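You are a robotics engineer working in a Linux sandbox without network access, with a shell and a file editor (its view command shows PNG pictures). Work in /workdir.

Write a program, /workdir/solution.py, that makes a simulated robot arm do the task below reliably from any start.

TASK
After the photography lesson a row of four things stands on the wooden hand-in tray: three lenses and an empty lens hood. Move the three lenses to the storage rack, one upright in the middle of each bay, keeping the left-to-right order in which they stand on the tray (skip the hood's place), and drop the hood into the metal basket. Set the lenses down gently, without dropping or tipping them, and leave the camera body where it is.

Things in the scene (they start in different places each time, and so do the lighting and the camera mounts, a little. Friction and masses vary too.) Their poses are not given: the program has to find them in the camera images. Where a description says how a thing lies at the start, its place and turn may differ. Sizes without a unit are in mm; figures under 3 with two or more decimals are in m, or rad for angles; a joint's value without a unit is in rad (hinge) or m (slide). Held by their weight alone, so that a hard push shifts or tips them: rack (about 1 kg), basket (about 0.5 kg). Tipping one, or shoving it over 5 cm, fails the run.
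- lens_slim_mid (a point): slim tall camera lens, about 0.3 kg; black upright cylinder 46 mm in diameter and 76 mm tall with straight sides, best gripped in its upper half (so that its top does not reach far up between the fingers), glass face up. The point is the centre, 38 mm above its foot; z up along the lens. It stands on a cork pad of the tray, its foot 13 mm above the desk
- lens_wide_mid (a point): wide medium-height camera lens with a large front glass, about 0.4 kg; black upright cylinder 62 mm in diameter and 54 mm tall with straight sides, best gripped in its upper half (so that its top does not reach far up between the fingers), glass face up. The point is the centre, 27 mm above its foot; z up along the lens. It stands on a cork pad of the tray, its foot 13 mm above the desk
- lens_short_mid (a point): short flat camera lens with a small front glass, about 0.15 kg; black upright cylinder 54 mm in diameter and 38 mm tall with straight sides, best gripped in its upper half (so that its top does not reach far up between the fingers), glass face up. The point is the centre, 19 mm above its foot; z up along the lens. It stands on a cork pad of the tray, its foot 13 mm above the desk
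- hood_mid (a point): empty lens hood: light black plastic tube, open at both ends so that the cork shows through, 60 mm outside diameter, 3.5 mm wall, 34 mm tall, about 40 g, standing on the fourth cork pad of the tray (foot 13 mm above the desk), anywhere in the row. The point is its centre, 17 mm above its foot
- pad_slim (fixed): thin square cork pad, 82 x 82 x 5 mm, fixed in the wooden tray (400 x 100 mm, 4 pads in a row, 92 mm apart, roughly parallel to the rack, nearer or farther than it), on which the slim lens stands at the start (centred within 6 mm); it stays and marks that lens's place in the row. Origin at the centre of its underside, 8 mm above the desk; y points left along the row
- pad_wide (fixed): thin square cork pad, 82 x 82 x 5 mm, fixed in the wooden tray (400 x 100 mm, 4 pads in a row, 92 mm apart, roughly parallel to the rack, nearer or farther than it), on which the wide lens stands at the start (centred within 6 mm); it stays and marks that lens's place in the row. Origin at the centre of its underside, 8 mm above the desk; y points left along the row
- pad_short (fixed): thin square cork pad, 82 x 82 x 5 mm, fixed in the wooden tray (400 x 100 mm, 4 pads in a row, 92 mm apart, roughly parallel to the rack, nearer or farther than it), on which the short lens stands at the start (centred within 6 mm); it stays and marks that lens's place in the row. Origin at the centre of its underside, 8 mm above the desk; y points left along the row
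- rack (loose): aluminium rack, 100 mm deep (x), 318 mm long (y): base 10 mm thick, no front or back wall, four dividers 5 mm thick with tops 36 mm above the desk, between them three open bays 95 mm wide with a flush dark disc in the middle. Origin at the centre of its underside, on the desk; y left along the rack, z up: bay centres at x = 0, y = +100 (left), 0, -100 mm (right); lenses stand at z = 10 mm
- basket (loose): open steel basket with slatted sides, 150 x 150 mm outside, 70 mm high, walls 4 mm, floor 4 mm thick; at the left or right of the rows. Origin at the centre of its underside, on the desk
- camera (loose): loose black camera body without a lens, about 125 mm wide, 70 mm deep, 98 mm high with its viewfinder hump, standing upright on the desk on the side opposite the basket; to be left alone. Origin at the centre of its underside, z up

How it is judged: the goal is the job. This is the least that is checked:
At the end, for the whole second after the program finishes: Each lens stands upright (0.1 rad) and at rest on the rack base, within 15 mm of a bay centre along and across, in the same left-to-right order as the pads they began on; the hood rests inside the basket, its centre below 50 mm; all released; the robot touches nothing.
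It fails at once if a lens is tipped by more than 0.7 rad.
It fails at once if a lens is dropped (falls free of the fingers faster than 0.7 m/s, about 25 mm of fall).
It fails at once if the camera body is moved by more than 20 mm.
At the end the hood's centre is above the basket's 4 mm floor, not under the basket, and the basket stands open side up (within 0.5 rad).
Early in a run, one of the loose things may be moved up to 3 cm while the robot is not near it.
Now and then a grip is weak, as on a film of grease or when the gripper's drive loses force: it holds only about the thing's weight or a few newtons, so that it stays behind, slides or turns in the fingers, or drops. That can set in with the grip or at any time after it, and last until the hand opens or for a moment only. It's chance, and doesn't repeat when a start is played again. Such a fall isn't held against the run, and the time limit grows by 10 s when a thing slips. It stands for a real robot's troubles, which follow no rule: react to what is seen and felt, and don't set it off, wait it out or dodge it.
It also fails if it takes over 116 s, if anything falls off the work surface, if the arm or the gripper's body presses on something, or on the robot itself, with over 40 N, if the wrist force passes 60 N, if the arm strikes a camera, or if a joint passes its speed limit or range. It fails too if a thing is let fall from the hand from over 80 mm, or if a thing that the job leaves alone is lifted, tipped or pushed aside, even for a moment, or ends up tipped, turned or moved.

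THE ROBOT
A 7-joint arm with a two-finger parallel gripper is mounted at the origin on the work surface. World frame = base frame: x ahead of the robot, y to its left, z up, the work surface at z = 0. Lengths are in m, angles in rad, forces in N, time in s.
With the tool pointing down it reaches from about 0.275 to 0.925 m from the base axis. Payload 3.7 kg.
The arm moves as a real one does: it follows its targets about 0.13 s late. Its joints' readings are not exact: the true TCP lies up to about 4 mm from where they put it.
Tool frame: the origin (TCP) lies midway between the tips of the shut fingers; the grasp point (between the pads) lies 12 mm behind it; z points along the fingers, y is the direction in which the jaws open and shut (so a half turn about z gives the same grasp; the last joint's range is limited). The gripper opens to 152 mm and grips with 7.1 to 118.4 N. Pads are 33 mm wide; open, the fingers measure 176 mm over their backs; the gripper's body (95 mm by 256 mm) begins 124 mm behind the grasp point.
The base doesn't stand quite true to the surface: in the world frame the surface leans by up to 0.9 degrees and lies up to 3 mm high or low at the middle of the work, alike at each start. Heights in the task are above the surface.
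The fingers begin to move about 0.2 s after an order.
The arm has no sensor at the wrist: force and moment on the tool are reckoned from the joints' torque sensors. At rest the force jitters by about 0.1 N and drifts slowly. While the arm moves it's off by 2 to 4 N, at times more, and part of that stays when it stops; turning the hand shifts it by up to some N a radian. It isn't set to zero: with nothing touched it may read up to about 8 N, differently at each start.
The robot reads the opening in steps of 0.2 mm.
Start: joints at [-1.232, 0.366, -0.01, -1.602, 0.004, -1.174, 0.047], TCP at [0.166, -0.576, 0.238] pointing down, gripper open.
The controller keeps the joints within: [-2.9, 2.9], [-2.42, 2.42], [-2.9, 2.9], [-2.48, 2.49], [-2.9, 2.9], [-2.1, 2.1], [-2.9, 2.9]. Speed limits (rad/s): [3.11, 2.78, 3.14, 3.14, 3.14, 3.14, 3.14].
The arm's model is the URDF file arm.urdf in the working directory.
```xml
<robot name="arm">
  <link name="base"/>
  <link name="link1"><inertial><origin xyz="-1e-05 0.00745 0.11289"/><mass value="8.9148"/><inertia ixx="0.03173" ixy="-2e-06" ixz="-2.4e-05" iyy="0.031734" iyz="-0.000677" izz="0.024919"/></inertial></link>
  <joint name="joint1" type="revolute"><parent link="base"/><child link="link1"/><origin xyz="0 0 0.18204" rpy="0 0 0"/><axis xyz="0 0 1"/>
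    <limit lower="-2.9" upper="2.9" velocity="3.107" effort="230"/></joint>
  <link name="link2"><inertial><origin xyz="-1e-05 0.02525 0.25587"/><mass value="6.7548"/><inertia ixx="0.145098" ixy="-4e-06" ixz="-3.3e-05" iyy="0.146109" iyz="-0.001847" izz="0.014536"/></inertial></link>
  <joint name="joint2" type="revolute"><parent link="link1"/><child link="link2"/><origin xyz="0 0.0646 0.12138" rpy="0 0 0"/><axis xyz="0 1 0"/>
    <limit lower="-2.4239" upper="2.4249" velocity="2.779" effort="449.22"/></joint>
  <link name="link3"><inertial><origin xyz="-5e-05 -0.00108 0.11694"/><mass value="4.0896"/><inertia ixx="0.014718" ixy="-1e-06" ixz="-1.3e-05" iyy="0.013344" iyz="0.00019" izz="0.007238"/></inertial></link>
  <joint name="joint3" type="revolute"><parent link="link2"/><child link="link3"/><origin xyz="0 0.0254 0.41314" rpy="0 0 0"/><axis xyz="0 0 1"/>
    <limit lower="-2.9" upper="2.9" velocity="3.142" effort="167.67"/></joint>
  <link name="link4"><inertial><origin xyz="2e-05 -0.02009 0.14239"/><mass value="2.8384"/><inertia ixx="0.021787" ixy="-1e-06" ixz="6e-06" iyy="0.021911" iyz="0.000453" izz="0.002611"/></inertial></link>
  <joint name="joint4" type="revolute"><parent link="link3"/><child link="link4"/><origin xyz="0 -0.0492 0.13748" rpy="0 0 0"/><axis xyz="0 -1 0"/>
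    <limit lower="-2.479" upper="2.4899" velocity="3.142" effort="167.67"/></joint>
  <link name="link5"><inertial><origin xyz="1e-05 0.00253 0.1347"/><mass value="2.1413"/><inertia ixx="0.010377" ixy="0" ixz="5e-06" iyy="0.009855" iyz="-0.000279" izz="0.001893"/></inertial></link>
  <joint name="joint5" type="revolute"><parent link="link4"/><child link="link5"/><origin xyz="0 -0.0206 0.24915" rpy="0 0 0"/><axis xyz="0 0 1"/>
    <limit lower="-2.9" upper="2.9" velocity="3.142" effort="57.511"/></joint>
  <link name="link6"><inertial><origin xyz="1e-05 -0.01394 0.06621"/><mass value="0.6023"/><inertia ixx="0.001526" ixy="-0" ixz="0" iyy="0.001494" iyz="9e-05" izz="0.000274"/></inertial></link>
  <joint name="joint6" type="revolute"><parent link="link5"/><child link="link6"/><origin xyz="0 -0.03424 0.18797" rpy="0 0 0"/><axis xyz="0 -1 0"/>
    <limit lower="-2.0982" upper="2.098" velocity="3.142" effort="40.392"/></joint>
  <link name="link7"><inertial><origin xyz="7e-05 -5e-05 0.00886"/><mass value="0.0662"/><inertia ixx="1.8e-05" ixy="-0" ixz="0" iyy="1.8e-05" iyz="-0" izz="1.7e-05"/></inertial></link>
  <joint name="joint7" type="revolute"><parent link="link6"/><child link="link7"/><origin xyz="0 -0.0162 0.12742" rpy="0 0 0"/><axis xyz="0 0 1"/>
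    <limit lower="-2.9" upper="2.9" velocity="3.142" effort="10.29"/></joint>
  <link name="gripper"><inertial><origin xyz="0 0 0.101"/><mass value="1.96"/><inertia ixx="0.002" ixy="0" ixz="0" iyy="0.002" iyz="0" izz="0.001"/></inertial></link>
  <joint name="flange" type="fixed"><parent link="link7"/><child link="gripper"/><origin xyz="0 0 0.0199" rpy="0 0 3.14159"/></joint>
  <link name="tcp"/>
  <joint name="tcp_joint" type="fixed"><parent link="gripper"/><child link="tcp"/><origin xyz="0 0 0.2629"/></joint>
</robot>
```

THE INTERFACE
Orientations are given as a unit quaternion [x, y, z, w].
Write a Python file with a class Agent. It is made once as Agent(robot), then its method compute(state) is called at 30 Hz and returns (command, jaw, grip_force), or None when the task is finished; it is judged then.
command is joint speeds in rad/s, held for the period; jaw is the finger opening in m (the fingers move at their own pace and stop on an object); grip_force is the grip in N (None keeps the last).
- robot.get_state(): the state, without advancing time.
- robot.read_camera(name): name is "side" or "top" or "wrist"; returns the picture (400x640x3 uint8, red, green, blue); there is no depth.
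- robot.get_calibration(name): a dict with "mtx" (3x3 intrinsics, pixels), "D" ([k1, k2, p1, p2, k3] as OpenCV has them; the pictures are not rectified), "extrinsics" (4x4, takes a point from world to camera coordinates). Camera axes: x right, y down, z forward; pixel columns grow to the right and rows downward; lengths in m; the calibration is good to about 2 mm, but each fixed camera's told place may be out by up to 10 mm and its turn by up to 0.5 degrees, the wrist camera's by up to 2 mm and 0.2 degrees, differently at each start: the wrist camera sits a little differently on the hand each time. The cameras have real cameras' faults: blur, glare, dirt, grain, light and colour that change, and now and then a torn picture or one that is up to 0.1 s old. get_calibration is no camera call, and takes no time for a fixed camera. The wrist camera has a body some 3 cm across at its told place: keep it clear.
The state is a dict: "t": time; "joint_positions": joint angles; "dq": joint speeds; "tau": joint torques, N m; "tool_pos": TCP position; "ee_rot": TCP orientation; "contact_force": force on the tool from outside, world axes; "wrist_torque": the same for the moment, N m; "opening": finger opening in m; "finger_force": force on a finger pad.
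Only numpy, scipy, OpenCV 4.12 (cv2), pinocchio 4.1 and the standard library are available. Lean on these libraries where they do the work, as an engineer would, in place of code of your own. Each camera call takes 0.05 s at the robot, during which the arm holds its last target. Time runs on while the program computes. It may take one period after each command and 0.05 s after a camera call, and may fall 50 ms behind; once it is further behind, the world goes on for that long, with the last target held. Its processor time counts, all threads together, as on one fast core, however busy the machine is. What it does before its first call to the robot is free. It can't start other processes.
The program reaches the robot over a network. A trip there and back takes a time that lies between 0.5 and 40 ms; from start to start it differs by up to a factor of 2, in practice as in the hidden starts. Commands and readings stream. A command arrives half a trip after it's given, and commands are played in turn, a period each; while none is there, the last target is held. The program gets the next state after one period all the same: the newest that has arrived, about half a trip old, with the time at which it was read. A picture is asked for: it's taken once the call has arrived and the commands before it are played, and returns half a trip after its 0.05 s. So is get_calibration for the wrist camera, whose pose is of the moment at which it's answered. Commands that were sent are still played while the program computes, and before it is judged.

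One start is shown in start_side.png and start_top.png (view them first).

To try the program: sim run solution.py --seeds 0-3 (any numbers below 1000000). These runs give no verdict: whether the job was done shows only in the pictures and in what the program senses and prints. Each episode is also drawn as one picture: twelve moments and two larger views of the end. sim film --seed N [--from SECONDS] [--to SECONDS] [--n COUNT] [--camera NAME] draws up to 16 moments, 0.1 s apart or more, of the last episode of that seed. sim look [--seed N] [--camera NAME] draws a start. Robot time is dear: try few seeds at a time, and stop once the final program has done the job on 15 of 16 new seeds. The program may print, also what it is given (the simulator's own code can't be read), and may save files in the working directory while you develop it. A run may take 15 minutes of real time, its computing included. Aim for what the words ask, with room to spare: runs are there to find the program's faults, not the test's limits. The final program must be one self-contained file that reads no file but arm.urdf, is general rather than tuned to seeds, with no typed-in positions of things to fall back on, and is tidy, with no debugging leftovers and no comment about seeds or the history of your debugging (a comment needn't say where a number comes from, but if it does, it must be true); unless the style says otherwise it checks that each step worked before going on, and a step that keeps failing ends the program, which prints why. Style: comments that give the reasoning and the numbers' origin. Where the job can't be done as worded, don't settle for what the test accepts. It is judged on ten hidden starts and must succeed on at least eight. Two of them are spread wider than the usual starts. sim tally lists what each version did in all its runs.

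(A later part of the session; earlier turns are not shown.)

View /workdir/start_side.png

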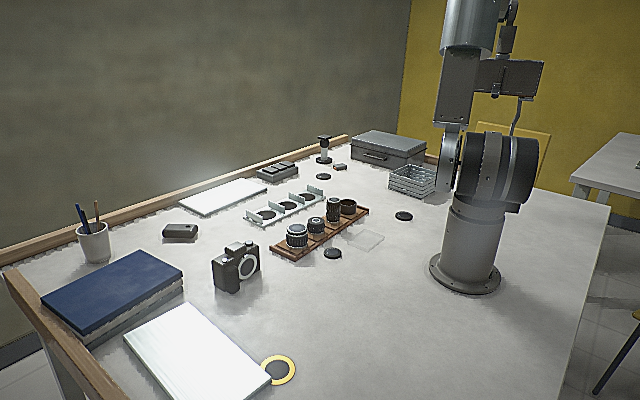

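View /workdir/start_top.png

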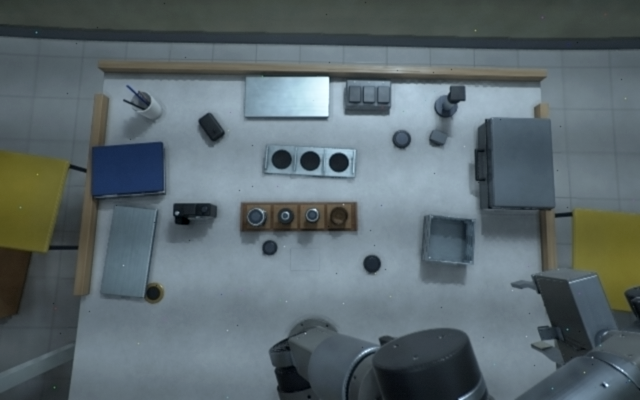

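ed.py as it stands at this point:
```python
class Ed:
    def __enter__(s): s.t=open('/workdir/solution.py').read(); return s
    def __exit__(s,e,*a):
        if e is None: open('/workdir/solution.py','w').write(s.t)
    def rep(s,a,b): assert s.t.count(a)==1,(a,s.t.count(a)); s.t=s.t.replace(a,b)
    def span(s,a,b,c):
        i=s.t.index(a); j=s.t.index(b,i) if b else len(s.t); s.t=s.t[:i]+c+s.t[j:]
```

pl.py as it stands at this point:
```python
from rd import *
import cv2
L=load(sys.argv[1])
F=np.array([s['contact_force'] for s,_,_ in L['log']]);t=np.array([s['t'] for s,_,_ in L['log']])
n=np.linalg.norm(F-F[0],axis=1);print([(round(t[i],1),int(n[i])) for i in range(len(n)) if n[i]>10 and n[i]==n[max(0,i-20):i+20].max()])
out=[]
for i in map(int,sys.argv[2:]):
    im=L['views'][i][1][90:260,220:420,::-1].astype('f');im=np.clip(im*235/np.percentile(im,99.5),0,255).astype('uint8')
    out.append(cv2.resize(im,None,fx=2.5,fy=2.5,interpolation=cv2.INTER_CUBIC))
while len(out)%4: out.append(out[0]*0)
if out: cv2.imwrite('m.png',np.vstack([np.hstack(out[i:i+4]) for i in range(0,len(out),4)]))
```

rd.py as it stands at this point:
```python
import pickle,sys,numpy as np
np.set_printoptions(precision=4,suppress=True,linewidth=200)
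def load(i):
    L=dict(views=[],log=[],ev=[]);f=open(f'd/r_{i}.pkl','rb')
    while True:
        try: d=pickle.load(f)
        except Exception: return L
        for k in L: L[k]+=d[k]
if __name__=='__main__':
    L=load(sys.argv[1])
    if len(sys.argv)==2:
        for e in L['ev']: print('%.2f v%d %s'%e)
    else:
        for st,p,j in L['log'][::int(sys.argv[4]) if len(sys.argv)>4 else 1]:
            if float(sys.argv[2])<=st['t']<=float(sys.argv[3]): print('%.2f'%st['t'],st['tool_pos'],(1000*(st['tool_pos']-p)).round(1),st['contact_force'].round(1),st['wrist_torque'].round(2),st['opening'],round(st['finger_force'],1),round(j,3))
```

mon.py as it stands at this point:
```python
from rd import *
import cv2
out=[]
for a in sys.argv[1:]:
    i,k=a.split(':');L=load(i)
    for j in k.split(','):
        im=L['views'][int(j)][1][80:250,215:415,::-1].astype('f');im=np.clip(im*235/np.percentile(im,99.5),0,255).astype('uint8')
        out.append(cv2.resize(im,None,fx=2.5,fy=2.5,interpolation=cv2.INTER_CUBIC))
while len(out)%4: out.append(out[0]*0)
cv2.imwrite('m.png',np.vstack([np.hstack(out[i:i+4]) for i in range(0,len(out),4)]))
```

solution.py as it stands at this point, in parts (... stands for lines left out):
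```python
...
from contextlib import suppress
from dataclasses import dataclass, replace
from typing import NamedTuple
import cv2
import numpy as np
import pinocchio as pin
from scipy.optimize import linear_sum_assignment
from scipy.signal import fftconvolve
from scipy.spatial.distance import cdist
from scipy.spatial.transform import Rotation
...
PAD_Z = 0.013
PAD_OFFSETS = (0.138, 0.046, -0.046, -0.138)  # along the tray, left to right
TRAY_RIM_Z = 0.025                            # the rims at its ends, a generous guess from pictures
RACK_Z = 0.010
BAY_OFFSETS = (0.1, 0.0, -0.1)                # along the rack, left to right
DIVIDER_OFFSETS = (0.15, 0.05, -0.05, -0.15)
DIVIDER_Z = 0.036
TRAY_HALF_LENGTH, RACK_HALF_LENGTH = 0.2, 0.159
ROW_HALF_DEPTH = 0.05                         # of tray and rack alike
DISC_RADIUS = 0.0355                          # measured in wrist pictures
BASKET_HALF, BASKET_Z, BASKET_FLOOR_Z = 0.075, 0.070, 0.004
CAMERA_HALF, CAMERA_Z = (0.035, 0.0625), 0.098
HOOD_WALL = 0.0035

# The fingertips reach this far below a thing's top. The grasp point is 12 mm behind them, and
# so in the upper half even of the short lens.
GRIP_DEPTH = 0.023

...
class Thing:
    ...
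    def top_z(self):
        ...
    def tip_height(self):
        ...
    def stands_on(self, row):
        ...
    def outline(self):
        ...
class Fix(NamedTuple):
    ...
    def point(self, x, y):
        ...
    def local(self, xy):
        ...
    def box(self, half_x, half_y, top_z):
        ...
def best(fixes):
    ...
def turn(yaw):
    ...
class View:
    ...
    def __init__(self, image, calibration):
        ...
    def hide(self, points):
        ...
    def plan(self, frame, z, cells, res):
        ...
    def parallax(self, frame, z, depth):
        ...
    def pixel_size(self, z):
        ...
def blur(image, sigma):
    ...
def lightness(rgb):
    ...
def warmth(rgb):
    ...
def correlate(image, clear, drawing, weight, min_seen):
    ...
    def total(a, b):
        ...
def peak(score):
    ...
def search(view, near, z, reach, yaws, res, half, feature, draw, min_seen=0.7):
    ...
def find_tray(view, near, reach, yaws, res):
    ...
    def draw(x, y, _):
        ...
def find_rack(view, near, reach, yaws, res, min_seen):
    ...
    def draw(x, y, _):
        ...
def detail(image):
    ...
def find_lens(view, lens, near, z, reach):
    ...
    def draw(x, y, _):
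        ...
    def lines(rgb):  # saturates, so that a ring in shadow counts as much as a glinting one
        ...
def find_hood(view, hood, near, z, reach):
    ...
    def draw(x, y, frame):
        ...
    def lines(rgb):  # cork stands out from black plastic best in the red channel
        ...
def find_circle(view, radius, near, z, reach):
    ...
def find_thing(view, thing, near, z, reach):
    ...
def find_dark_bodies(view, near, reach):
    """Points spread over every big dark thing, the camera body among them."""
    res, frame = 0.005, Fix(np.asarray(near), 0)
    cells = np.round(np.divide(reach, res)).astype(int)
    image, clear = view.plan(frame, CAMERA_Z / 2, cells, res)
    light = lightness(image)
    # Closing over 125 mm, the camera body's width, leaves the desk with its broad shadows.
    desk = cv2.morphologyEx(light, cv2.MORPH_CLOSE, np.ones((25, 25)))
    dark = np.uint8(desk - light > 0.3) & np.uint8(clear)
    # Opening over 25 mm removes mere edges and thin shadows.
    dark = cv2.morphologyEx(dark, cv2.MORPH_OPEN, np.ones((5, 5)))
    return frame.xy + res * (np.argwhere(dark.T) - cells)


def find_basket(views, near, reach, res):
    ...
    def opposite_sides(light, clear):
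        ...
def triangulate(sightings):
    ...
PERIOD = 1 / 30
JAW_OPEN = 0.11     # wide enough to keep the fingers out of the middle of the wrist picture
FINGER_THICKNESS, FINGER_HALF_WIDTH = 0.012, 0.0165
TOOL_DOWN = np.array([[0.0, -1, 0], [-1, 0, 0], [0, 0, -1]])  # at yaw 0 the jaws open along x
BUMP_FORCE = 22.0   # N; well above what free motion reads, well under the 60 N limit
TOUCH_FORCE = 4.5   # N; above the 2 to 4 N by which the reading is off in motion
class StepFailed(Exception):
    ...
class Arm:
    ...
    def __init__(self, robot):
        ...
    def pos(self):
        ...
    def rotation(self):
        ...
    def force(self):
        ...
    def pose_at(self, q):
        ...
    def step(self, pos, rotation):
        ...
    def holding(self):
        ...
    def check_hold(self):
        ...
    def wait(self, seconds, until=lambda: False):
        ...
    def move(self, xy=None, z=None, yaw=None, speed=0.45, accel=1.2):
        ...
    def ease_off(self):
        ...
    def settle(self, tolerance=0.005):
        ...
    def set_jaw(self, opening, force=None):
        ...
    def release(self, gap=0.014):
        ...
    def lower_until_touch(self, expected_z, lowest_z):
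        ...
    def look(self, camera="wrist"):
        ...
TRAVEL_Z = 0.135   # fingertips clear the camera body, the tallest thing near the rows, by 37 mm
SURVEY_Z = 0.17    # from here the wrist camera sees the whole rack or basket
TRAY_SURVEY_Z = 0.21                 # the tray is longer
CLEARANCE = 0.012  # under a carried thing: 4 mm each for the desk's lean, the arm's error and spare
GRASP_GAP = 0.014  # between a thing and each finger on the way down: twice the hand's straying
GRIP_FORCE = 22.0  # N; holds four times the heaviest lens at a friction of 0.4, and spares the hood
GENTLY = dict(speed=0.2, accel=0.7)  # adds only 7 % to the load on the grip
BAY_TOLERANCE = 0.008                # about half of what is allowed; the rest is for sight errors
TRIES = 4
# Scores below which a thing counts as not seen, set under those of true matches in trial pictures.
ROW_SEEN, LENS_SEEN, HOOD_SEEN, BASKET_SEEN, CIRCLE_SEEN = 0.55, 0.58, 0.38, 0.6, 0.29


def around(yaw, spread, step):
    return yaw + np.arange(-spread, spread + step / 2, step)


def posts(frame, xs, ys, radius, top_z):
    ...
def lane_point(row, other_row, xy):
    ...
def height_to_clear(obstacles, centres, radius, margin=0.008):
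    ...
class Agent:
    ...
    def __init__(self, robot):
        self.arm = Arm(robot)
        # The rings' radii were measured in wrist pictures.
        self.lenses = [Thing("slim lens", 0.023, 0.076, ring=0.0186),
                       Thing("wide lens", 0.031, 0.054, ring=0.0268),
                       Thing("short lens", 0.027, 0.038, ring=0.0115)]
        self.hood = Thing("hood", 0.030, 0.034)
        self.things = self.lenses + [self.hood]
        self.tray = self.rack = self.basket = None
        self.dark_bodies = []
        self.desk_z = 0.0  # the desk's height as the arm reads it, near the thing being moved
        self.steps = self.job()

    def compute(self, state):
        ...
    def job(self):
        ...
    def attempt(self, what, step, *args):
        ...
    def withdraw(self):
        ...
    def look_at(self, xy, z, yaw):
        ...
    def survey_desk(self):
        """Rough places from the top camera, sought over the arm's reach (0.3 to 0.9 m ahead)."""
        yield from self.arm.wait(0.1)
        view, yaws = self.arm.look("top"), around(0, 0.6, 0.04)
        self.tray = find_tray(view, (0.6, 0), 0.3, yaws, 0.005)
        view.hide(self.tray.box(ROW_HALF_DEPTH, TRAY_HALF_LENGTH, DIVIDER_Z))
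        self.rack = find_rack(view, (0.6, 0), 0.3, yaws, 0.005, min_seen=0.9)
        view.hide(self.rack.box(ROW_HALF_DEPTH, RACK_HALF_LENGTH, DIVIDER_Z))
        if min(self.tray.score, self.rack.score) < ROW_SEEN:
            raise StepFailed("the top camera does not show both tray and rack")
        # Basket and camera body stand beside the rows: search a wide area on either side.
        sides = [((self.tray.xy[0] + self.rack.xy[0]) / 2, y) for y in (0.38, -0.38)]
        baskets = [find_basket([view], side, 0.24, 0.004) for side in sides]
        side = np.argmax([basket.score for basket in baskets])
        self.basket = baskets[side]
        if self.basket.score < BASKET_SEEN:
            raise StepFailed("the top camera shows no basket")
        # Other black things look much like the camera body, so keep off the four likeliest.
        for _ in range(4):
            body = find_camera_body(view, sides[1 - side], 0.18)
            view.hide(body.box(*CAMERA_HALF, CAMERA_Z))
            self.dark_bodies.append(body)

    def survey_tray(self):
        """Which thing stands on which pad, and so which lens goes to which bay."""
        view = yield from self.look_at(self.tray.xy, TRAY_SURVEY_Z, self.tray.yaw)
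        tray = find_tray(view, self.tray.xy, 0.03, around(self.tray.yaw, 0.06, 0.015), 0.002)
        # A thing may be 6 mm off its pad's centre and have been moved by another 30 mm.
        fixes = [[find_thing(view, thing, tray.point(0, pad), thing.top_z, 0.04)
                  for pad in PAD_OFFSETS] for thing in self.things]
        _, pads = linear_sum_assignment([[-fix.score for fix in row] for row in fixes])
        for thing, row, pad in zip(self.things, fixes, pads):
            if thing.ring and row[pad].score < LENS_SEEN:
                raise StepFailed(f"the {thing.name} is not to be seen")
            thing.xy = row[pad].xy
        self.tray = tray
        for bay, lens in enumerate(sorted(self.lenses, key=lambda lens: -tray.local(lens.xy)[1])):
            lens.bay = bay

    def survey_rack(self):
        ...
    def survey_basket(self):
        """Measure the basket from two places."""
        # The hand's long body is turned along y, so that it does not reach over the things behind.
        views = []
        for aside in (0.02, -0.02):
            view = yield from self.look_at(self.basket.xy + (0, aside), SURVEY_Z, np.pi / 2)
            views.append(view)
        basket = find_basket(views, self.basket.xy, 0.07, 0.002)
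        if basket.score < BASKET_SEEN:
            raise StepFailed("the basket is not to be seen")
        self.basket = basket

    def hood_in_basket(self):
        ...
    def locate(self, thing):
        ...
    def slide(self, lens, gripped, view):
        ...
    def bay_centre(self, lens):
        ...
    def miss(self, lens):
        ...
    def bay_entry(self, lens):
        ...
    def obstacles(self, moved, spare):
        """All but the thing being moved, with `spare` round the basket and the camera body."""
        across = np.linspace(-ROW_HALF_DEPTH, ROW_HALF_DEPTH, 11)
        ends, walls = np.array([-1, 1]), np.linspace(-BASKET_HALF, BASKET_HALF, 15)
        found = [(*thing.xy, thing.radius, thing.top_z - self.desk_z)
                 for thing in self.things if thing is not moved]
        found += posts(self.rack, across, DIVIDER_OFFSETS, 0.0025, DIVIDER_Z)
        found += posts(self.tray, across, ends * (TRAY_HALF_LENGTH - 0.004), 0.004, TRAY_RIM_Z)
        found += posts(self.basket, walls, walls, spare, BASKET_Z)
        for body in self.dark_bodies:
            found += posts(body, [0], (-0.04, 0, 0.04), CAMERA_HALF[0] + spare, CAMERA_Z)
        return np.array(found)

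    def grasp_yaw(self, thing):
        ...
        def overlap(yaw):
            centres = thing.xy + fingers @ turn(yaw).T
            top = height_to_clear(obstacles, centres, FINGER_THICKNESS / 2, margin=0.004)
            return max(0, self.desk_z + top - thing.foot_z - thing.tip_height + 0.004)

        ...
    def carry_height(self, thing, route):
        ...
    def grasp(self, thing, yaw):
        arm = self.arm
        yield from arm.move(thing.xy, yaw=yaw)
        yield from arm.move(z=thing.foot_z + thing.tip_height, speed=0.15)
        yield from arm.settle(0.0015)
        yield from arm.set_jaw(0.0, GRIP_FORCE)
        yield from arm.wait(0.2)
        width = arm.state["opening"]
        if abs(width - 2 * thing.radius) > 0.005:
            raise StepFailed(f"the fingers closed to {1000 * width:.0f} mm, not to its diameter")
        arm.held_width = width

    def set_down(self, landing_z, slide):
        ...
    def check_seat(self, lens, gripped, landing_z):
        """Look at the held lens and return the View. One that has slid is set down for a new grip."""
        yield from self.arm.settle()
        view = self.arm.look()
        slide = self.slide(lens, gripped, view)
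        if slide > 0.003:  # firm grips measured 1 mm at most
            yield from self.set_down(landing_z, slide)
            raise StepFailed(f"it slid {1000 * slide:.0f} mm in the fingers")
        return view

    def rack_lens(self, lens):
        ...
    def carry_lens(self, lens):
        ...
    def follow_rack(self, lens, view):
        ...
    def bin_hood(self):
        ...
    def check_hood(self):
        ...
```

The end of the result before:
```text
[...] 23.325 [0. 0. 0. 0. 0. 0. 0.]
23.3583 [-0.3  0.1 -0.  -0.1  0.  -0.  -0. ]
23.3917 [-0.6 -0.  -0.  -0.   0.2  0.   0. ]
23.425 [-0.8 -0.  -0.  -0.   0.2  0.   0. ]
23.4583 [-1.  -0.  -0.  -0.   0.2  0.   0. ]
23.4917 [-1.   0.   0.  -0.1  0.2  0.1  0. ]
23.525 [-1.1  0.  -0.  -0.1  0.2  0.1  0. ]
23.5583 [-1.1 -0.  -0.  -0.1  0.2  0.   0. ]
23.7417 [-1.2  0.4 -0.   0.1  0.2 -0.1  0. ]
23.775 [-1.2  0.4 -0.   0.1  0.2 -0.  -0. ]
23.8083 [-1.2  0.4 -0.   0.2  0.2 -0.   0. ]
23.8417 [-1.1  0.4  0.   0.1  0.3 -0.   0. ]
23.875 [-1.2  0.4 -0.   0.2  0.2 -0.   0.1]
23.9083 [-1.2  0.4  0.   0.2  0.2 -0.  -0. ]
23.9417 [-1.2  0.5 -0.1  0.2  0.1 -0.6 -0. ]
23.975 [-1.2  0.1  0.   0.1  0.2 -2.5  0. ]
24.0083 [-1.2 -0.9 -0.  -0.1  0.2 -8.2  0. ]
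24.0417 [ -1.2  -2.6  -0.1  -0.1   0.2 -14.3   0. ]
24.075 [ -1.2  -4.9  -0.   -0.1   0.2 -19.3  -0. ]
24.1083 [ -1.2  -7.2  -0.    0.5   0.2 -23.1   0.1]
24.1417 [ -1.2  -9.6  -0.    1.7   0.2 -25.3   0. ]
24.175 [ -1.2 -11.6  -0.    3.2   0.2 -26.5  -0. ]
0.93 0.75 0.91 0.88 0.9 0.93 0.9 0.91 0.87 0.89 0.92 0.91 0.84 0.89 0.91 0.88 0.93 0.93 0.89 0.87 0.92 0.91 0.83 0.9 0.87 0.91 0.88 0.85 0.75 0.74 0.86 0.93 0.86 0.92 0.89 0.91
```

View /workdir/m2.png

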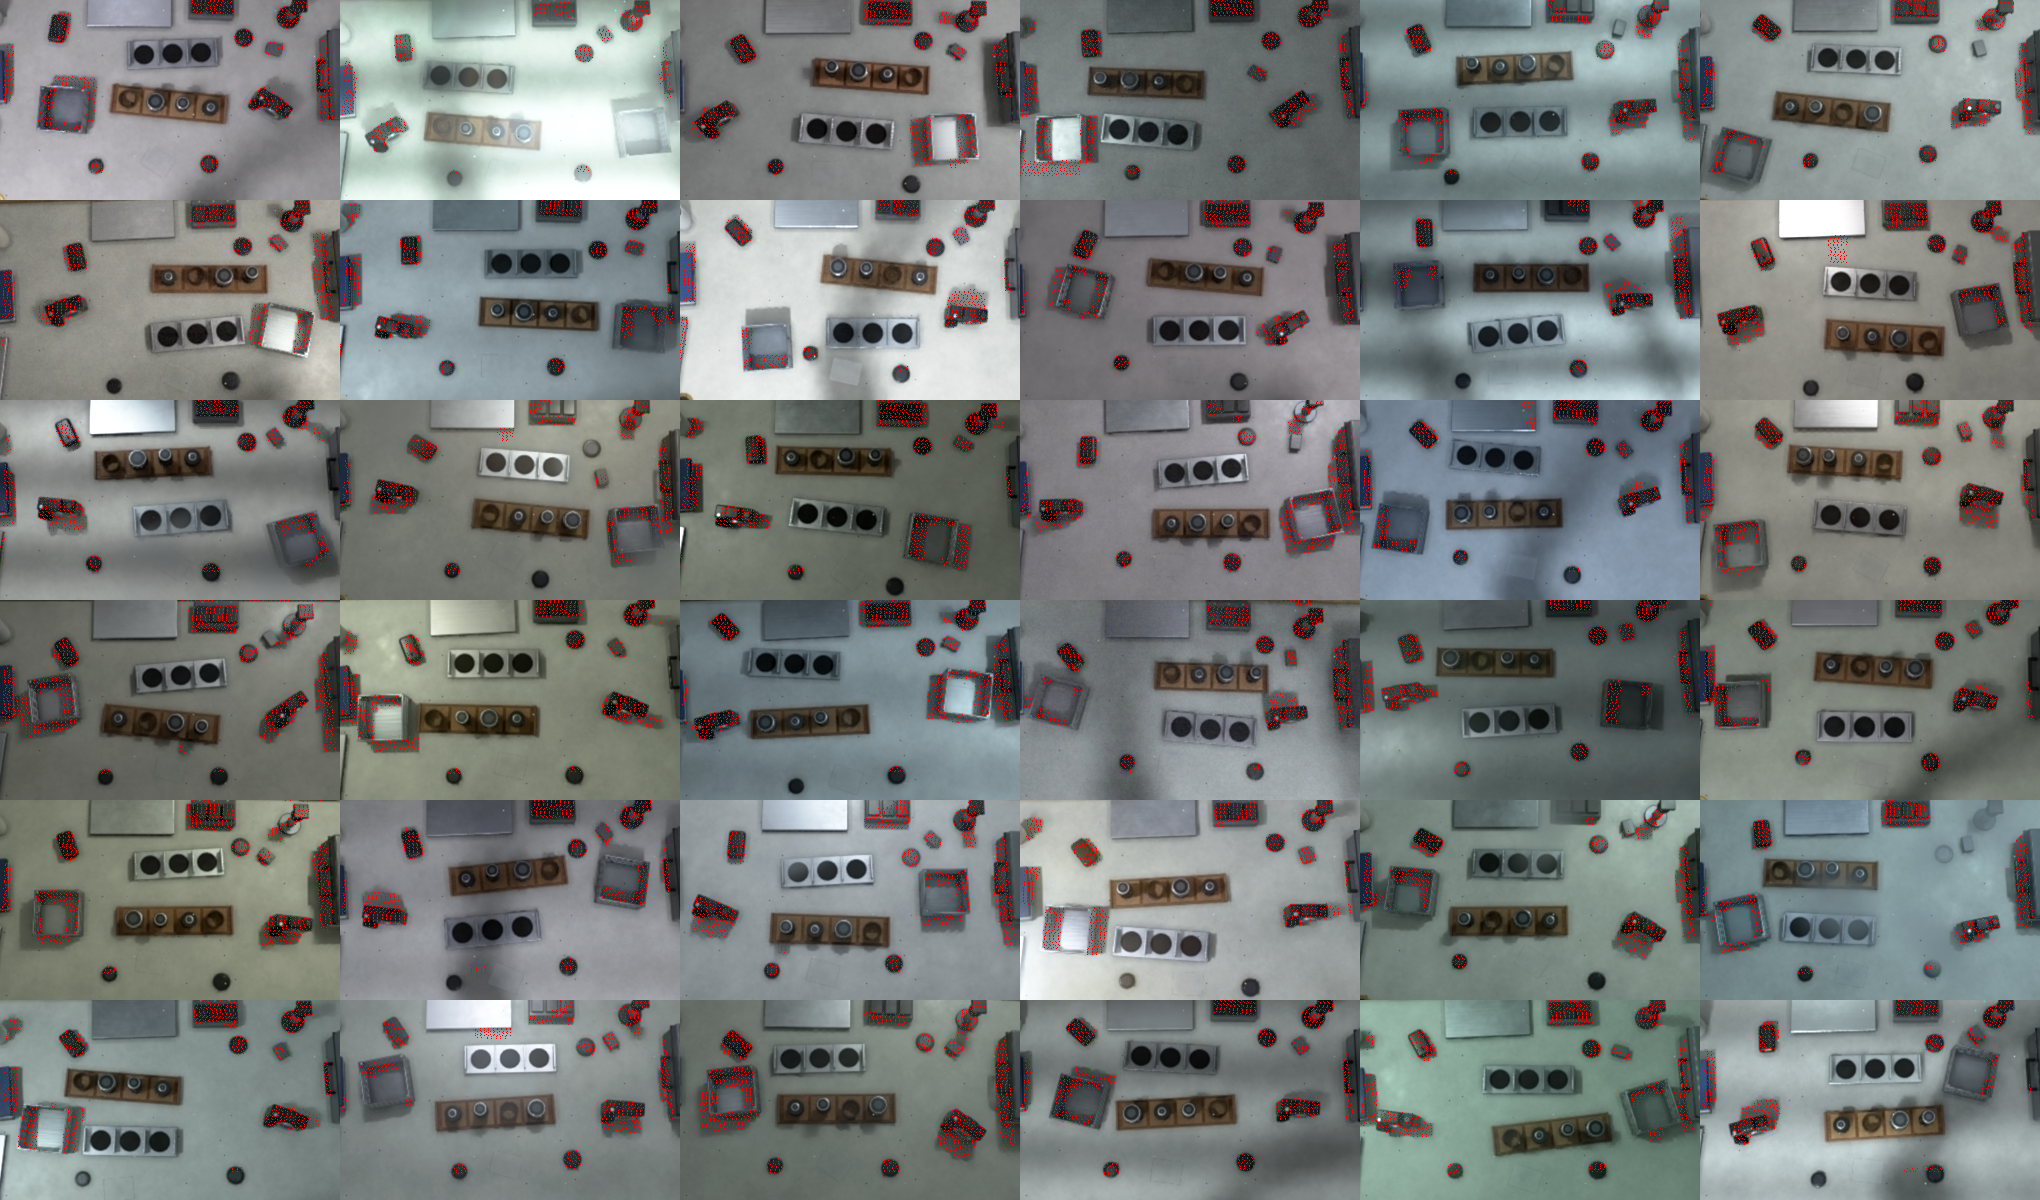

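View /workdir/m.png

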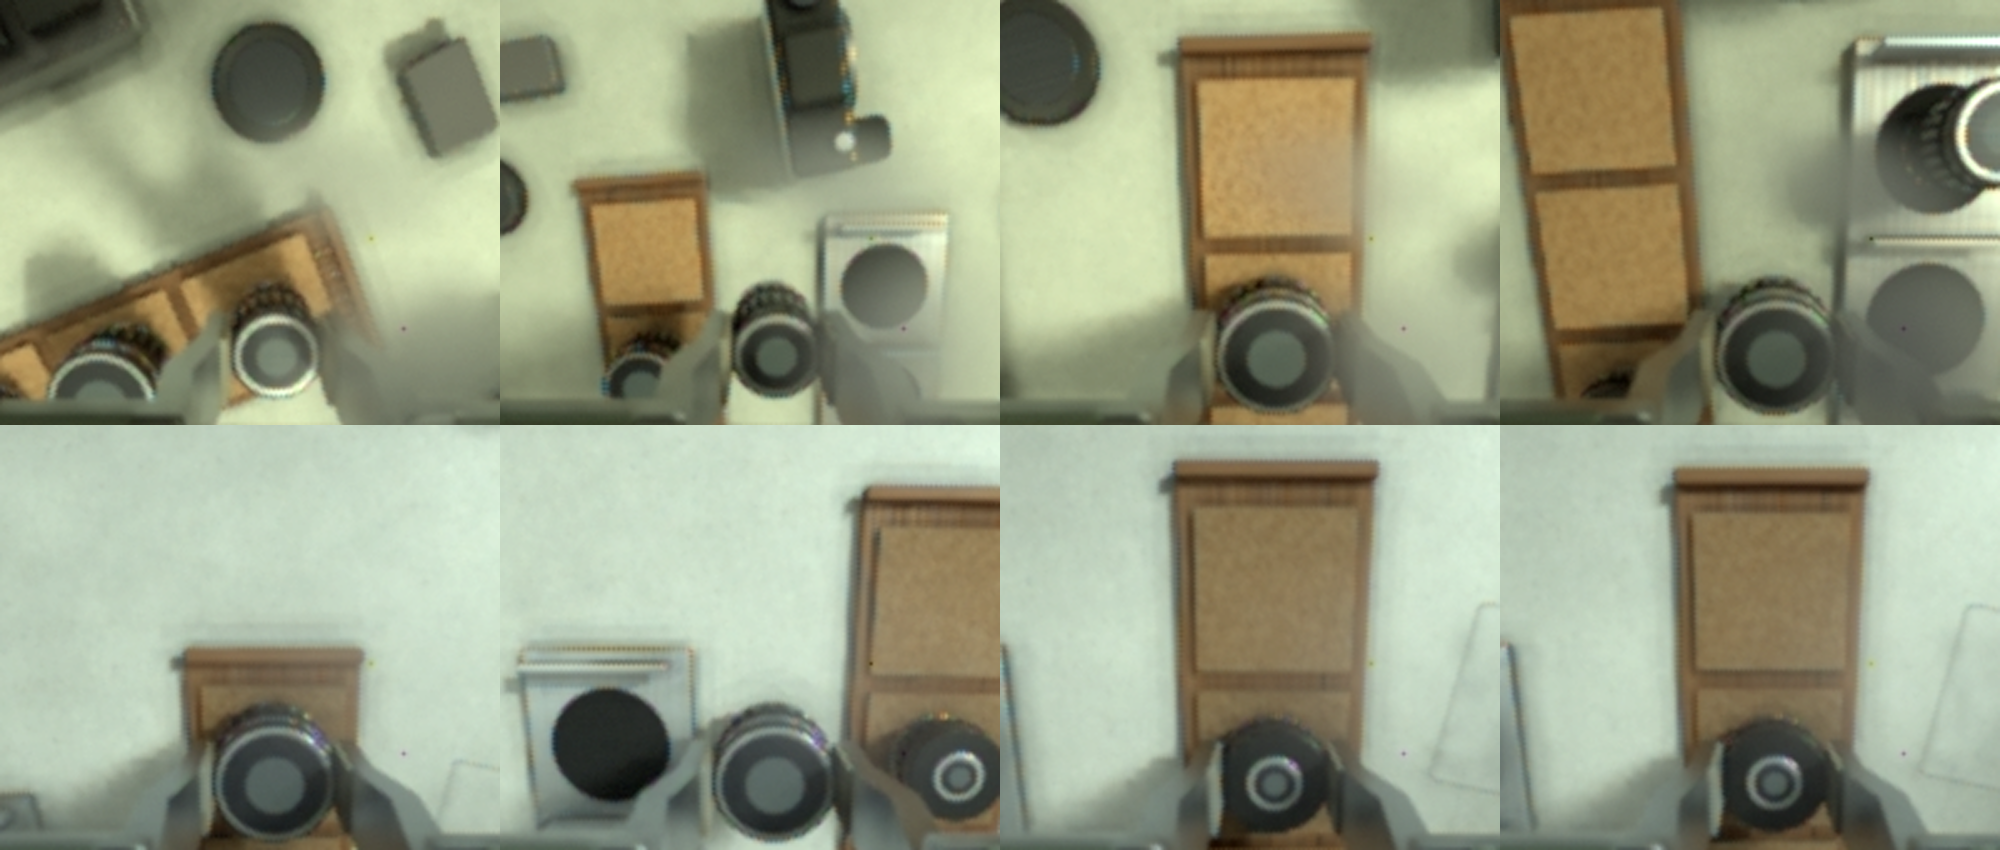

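```bash
cd /workdir; python3 - <<'E'
from ed import Ed
with Ed() as e:
    e.rep("""    return frame.xy + res * (np.argwhere(dark.T) - cells)
""","""    _, labels, stats, _ = cv2.connectedComponentsWithStats(dark)
    extent = res * stats[:, [cv2.CC_STAT_WIDTH, cv2.CC_STAT_HEIGHT]].max(axis=1)
    big = (labels > 0) & (extent[labels] > CAMERA_DEPTH)
    return frame.xy + res * (np.argwhere(big.T) - cells)
""")
    e.rep("CAMERA_HALF, CAMERA_Z = (0.035, 0.0625), 0.098","CAMERA_DEPTH, CAMERA_Z = 0.070, 0.098")
    e.span("        view.hide(self.tray.box","    def survey_tray",'''        # What has been found is masked, with 10 mm to spare, so that it is not found again.
        view.hide(self.tray.box(ROW_HALF_DEPTH + 0.01, TRAY_HALF_LENGTH + 0.01, BASKET_Z))
        self.rack = find_rack(view, (0.6, 0), 0.3, yaws, 0.005, min_seen=0.8)
        view.hide(self.rack.box(ROW_HALF_DEPTH + 0.01, RACK_HALF_LENGTH + 0.01, DIVIDER_Z))
        if min(self.tray.score, self.rack.score) < ROW_SEEN:
            raise StepFailed("the top camera does not show both tray and rack")
        # The basket stands beside the rows: search from 0.15 to 0.57 m out on either side.
        middle = (self.tray.xy[0] + self.rack.xy[0]) / 2
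        self.other_basket, self.basket = sorted(
            (find_basket([view], (middle, y), 0.21, 0.004) for y in (0.36, -0.36)),
            key=lambda fix: fix.score)
        self.dark_points = find_dark_bodies(view, (0.6, 0), (0.3, 0.57))

''')
    e.rep("self.tray = self.rack = self.basket = None\n        self.dark_bodies = []","self.tray = self.rack = self.basket = self.dark_points = None\n        self.other_basket = None  # the best match on the other side, should the first be wrong")
    e.rep("""            raise StepFailed("the basket is not to be seen")""","""            self.basket, self.other_basket = self.other_basket, basket
            raise StepFailed("the basket is not where it seemed to be")""")
    e.span("        for body in self.dark_bodies","        return np.array(found)","        found += [(*xy, spare, CAMERA_Z) for xy in self.dark_points\n                  if xy[1] * self.basket.xy[1] < 0]  # the camera body is opposite the basket\n")
    e.rep("0.38, 0.6, 0.29","0.38, 0.66, 0.29")
    e.rep("margin=0.004)","margin=0.006)")
    e.rep("slide > 0.003:  # firm grips measured 1 mm at most","slide > 0.004:  # in trials, firm grips measured up to about 2 mm")
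    e.rep("        yield from arm.set_jaw(0.0, GRIP_FORCE)","        yield from arm.ease_off()  # else the servo works off its last error against the thing\n        yield from arm.set_jaw(0.0, GRIP_FORCE)")
E
cat > fault_tail.py <<'E'
_D=Agent
class Agent(_D):
    def compute(s,st):
        r=super().compute(st)
        if r is None: return r
        if not hasattr(s,'done'): s.done=set();s.n=0
        a=s.arm
        if a.held_width and s.n==0:
            k='hood' if all(s.miss(l)<.009 for l in s.lenses) else min(s.lenses,key=lambda l:abs(2*l.radius-.002-a.held_width)).name
            x=abs(s.rack.local(a.pos[:2])[0]);db=np.linalg.norm(a.pos[:2]-s.basket.xy)
            if k not in s.done and TRIG(k,x,db,a): s.done.add(k);s.n=9;print('INJECT',k,st['t'],a.pos)
        if s.n>0:
            s.n-=1;s.w=a.held_width or s.w;return r[0],s.w+.008,r[2]
        return r
E
(cat solution.py dbg_tail.py fault_tail.py; echo "TRIG=lambda k,x,db,a: (k=='wide lens' and x<.088 and abs(a.state['dq']).max()>.05 and s_ok(a)) or (k=='short lens' and x<.13) or (k=='hood' and a.pos[2]>.04)
s_ok=lambda a:True") > devf.py; sim run devf.py --seeds 8-9
```

```text
seed 8: ran (111.59 s, 0.88 s of it while the program computed)
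  peaks (forces smoothed over 0.04 s; joint_speed as a share of its limit): {'wrist_N': 5.64, 'joint_speed': 0.44}
  printed:
    id 5274395
    17.4 s, racking the slim lens: it slid 12 mm in the fingers
    INJECT wide lens 42.0833 [0.576  0.0838 0.0853]
    43.1 s, racking the wide lens: it slipped out of the fingers
    INJECT short lens 64.125 [0.5343 0.1091 0.0451]
    64.7 s, racking the short lens: it slipped out of the fingers
    INJECT hood 91.0 [0.4505 0.0104 0.0431]
    91.6 s, putting the hood in the basket: it slipped out of the fingers
    Done: the lenses were seen in their bays and the hood in the basket.
    miss mm [('slim lens', 0, array([ 1.3, -1.8])), ('wide lens', 1, array([ 1., -1.])), ('short lens', 2, array([ 0.5, -1.6]))]
seed 9: ran (88.81 s, 0.9 s of it while the program computed)
  peaks (forces smoothed over 0.04 s; joint_speed as a share of its limit): {'wrist_N': 20.69, 'joint_speed': 0.7}
  printed:
    id 0731979
    INJECT wide lens 27.125 [ 0.5656 -0.0333  0.0549]
    INJECT short lens 38.225 [0.5937 0.1577 0.057 ]
    38.8 s, racking the short lens: it slipped out of the fingers
    INJECT hood 65.475 [0.6688 0.0666 0.0421]
    66.1 s, putting the hood in the basket: it slipped out of the fingers
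    Done: the lenses were seen in their bays and the hood in the basket.
    miss mm [('slim lens', 0, array([-1.2, -0.6])), ('wide lens', 2, array([ 1.6, -3.2])), ('short lens', 1, array([ 0.3, -0.2]))]
seed 8 drawn, picture: /workdir/pics/film_19_8.png
seed 9 drawn, picture: /workdir/pics/film_19_9.png
2 run
```

```bash
cd /workdir; for i in 5274395 0731979; do python3 pl.py $i; python3 rd.py $i | grep -v "find_lens\|find_hood\| > " | tail -n +8; done; sim film --seed 8 --from 41.5 --to 80 --n 16 --camera wrist
```

```text
[(np.float64(48.6), 10), (np.float64(95.0), 10), (np.float64(109.5), 11)]
 ...
 [ 0.9   -0.405]
 [ 0.9   -0.4  ]
 [ 0.9   -0.395]]
4.53 v1 find_rack  [0.6596 0.0822] -0.025 0.95
6.19 v2 find_tray  [0.4394 0.1526] 0.055 0.88
8.76 v4 triangulate  [0.4288 0.2855 0.0937]
8.76 v4 carry slim lens 82
8.76 v4 carry slim lens 82
10.62 v4 < grasp [0.4296 0.2857 0.0714] 0.044081999999999996 
11.57 v6 slide 11.7
17.00 v6 < lower_until_touch [0.43   0.2862 0.0654] 0.044268 
18.17 v6 < withdraw [0.4277 0.2851 0.1296] 0.072168 
20.33 v8 triangulate  [0.4315 0.2859 0.0956]
20.33 v8 carry slim lens 82
20.33 v8 carry slim lens 82
22.17 v8 < grasp [0.4324 0.2861 0.0734] 0.043896 
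23.11 v10 slide 0.0
25.73 v11 slide 3.0
25.73 v11 find_rack  [0.6608 0.0817] -0.025 0.94
27.24 v12 slide 3.1
31.14 v12 < lower_until_touch [0.6627 0.1816 0.0729] 0.043896 
32.27 v12 < withdraw [0.6632 0.1812 0.1343] 0.071982 
33.20 v13 find_rack  [0.6596 0.0815] -0.025 0.94
36.02 v15 triangulate  [0.4384 0.1944 0.0691]
36.02 v15 carry wide lens 51
36.02 v15 carry wide lens 82
38.26 v15 < grasp [0.4393 0.1942 0.0466] 0.060078 
39.20 v17 slide 0.0
41.62 v18 slide 0.1
41.62 v18 find_rack  [0.6611 0.0823] -0.025 0.95
43.10 v19 slide 23.0
44.47 v19 < withdraw [0.6612 0.081  0.134 ] 0.08816399999999999 
46.64 v21 triangulate  [0.6312 0.0838 0.0684]
46.64 v21 carry wide lens 25
46.64 v21 carry wide lens 25
48.88 v21 < grasp [0.6318 0.0844 0.046 ] 0.060078 
49.81 v23 slide 0.1
51.13 v24 slide 0.2
51.13 v24 find_rack  [0.6608 0.0812] -0.025 0.96
52.62 v25 slide 0.1
54.65 v25 < lower_until_touch [0.6603 0.0818 0.046 ] 0.060078 
55.92 v25 < withdraw [0.6598 0.0831 0.1332] 0.08816399999999999 
57.03 v26 find_rack  [0.6597 0.0812] -0.025 0.92
59.79 v28 triangulate  [0.4392 0.1031 0.0533]
59.79 v28 carry short lens 57
59.79 v28 carry short lens 25
62.23 v28 < grasp [0.4398 0.1021 0.0311] 0.05208 
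63.16 v30 slide 0.0
66.26 v30 < withdraw [0.5507 0.0818 0.1331] 0.080166 
68.47 v32 triangulate  [0.573  0.1121 0.042 ]
68.47 v32 carry short lens 33
68.47 v32 carry short lens 33
71.67 v32 < grasp [0.5738 0.1119 0.0198] 0.05208 
72.60 v34 slide 0.0
74.68 v35 slide 0.3
74.68 v35 find_rack  [0.6609 0.0834] -0.025 0.97
76.14 v36 slide 0.3
78.97 v36 < lower_until_touch [ 0.6578 -0.019   0.0291] 0.05208 
80.38 v36 < withdraw [ 0.6575 -0.0182  0.1336] 0.080166 
81.79 v37 find_rack  [0.6597 0.0818] -0.025 0.91
84.96 v39 find_basket  [0.5874 0.3469] 0.015 0.81
88.10 v41 triangulate  [0.4525 0.0108 0.0472]
88.10 v41 carry hood 82
90.57 v41 < grasp [0.4534 0.0104 0.0248] 0.058589999999999996 
92.73 v41 < withdraw [0.4561 0.013  0.1329] 0.086676 
95.67 v43 find_basket  [0.5876 0.3464] 0.015 0.8
98.78 v45 triangulate  [0.4446 0.0161 0.045 ]
98.78 v45 carry hood 82
101.31 v45 < grasp [0.4452 0.0159 0.0228] 0.058589999999999996 
107.74 v45 < lower_until_touch [0.5881 0.3468 0.0225] 0.058589999999999996 
109.21 v45 < withdraw [0.5878 0.3465 0.1336] 0.074586 
110.29 v46 find_circle  [0.5901 0.3463] 0 0.49
[(np.float64(28.6), 21), (np.float64(52.6), 11)]
 ...
 [ 0.9   -0.46 ]
 [ 0.9   -0.455]
 [ 0.9   -0.45 ]]
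4.10 v1 find_rack  [0.4726 0.0617] 0.08 0.82
5.70 v2 find_tray  [0.6715 0.1102] 0.04 0.8
8.24 v4 triangulate  [0.6658 0.2554 0.0939]
8.24 v4 carry slim lens 25
8.24 v4 carry slim lens 110
10.14 v4 < grasp [0.6663 0.2555 0.0712] 0.044081999999999996 
11.08 v6 slide 0.2
12.87 v7 slide 0.1
12.87 v7 find_rack  [0.4701 0.0612] 0.08 0.74
14.29 v8 slide 0.3
17.26 v8 < lower_until_touch [0.4653 0.1618 0.0671] 0.044081999999999996 
18.43 v8 < withdraw [0.4638 0.1617 0.1319] 0.072168 
19.34 v9 find_rack  [0.4727 0.0612] 0.065 0.75
22.10 v11 triangulate  [ 0.6774 -0.0196  0.0675]
22.10 v11 carry wide lens 25
22.10 v11 carry wide lens 25
24.30 v11 < grasp [ 0.6783 -0.0192  0.0452] 0.060078 
25.24 v13 slide 0.0
26.76 v14 slide 0.2
26.76 v14 find_rack  [0.4721 0.0627] 0.065 0.94
28.14 v15 slide 17.8
28.61 v15 < lower_until_touch [ 0.4809 -0.0384  0.0575] 0.059705999999999995 
29.81 v15 < withdraw [ 0.4779 -0.0389  0.1328] 0.08816399999999999 
31.23 v16 find_rack  [0.4727 0.0627] 0.065 0.75
33.96 v18 triangulate  [0.6666 0.1591 0.0569]
33.96 v18 carry short lens 38
33.96 v18 carry short lens 33
36.29 v18 < grasp [0.6674 0.1596 0.0347] 0.05208 
37.23 v20 slide 0.0
40.29 v20 < withdraw [0.57   0.118  0.1331] 0.080166 
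42.53 v22 triangulate  [0.5844 0.1594 0.0425]
42.53 v22 carry short lens 25
42.53 v22 carry short lens 33
45.10 v22 < grasp [0.5854 0.1588 0.0204] 0.05208 
46.04 v24 slide 0.0
47.73 v25 slide 0.2
47.73 v25 find_rack  [0.4706 0.0646] 0.065 0.72
49.15 v26 slide 0.2
52.42 v26 < lower_until_touch [0.4736 0.0615 0.0294] 0.05208 
53.82 v26 < withdraw [0.4715 0.0621 0.1325] 0.080166 
54.93 v27 find_rack  [0.4728 0.0622] 0.065 0.61
58.57 v29 find_basket  [ 0.477  -0.3746] 0.115 0.86
62.64 v31 triangulate  [0.6715 0.0674 0.0487]
62.64 v31 carry hood 82
65.04 v31 < grasp [0.6723 0.067  0.0266] 0.059519999999999997 
67.21 v31 < withdraw [0.6708 0.0641 0.1321] 0.087606 
70.72 v33 find_basket  [ 0.4805 -0.374 ] 0.115 0.9
74.83 v35 triangulate  [0.6727 0.0704 0.0507]
74.83 v35 carry hood 82
78.03 v35 < grasp [0.6736 0.0696 0.0286] 0.059519999999999997 
85.03 v35 < lower_until_touch [ 0.4812 -0.3742  0.0281] 0.059519999999999997 
86.42 v35 < withdraw [ 0.481  -0.3725  0.1323] 0.075516 
87.51 v36 find_circle  [ 0.477  -0.3786] 0 0.46
picture: /workdir/pics/part_0_8.png
```

View /workdir/pics/part_0_8.png

```bash
cd /workdir; sed -i 's/\[80:250,215:415/[70:240,215:415/' mon.py; python3 mon.py 0731979:1,9,16,27 5274395:9,11,12,37
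```

View /workdir/m.png

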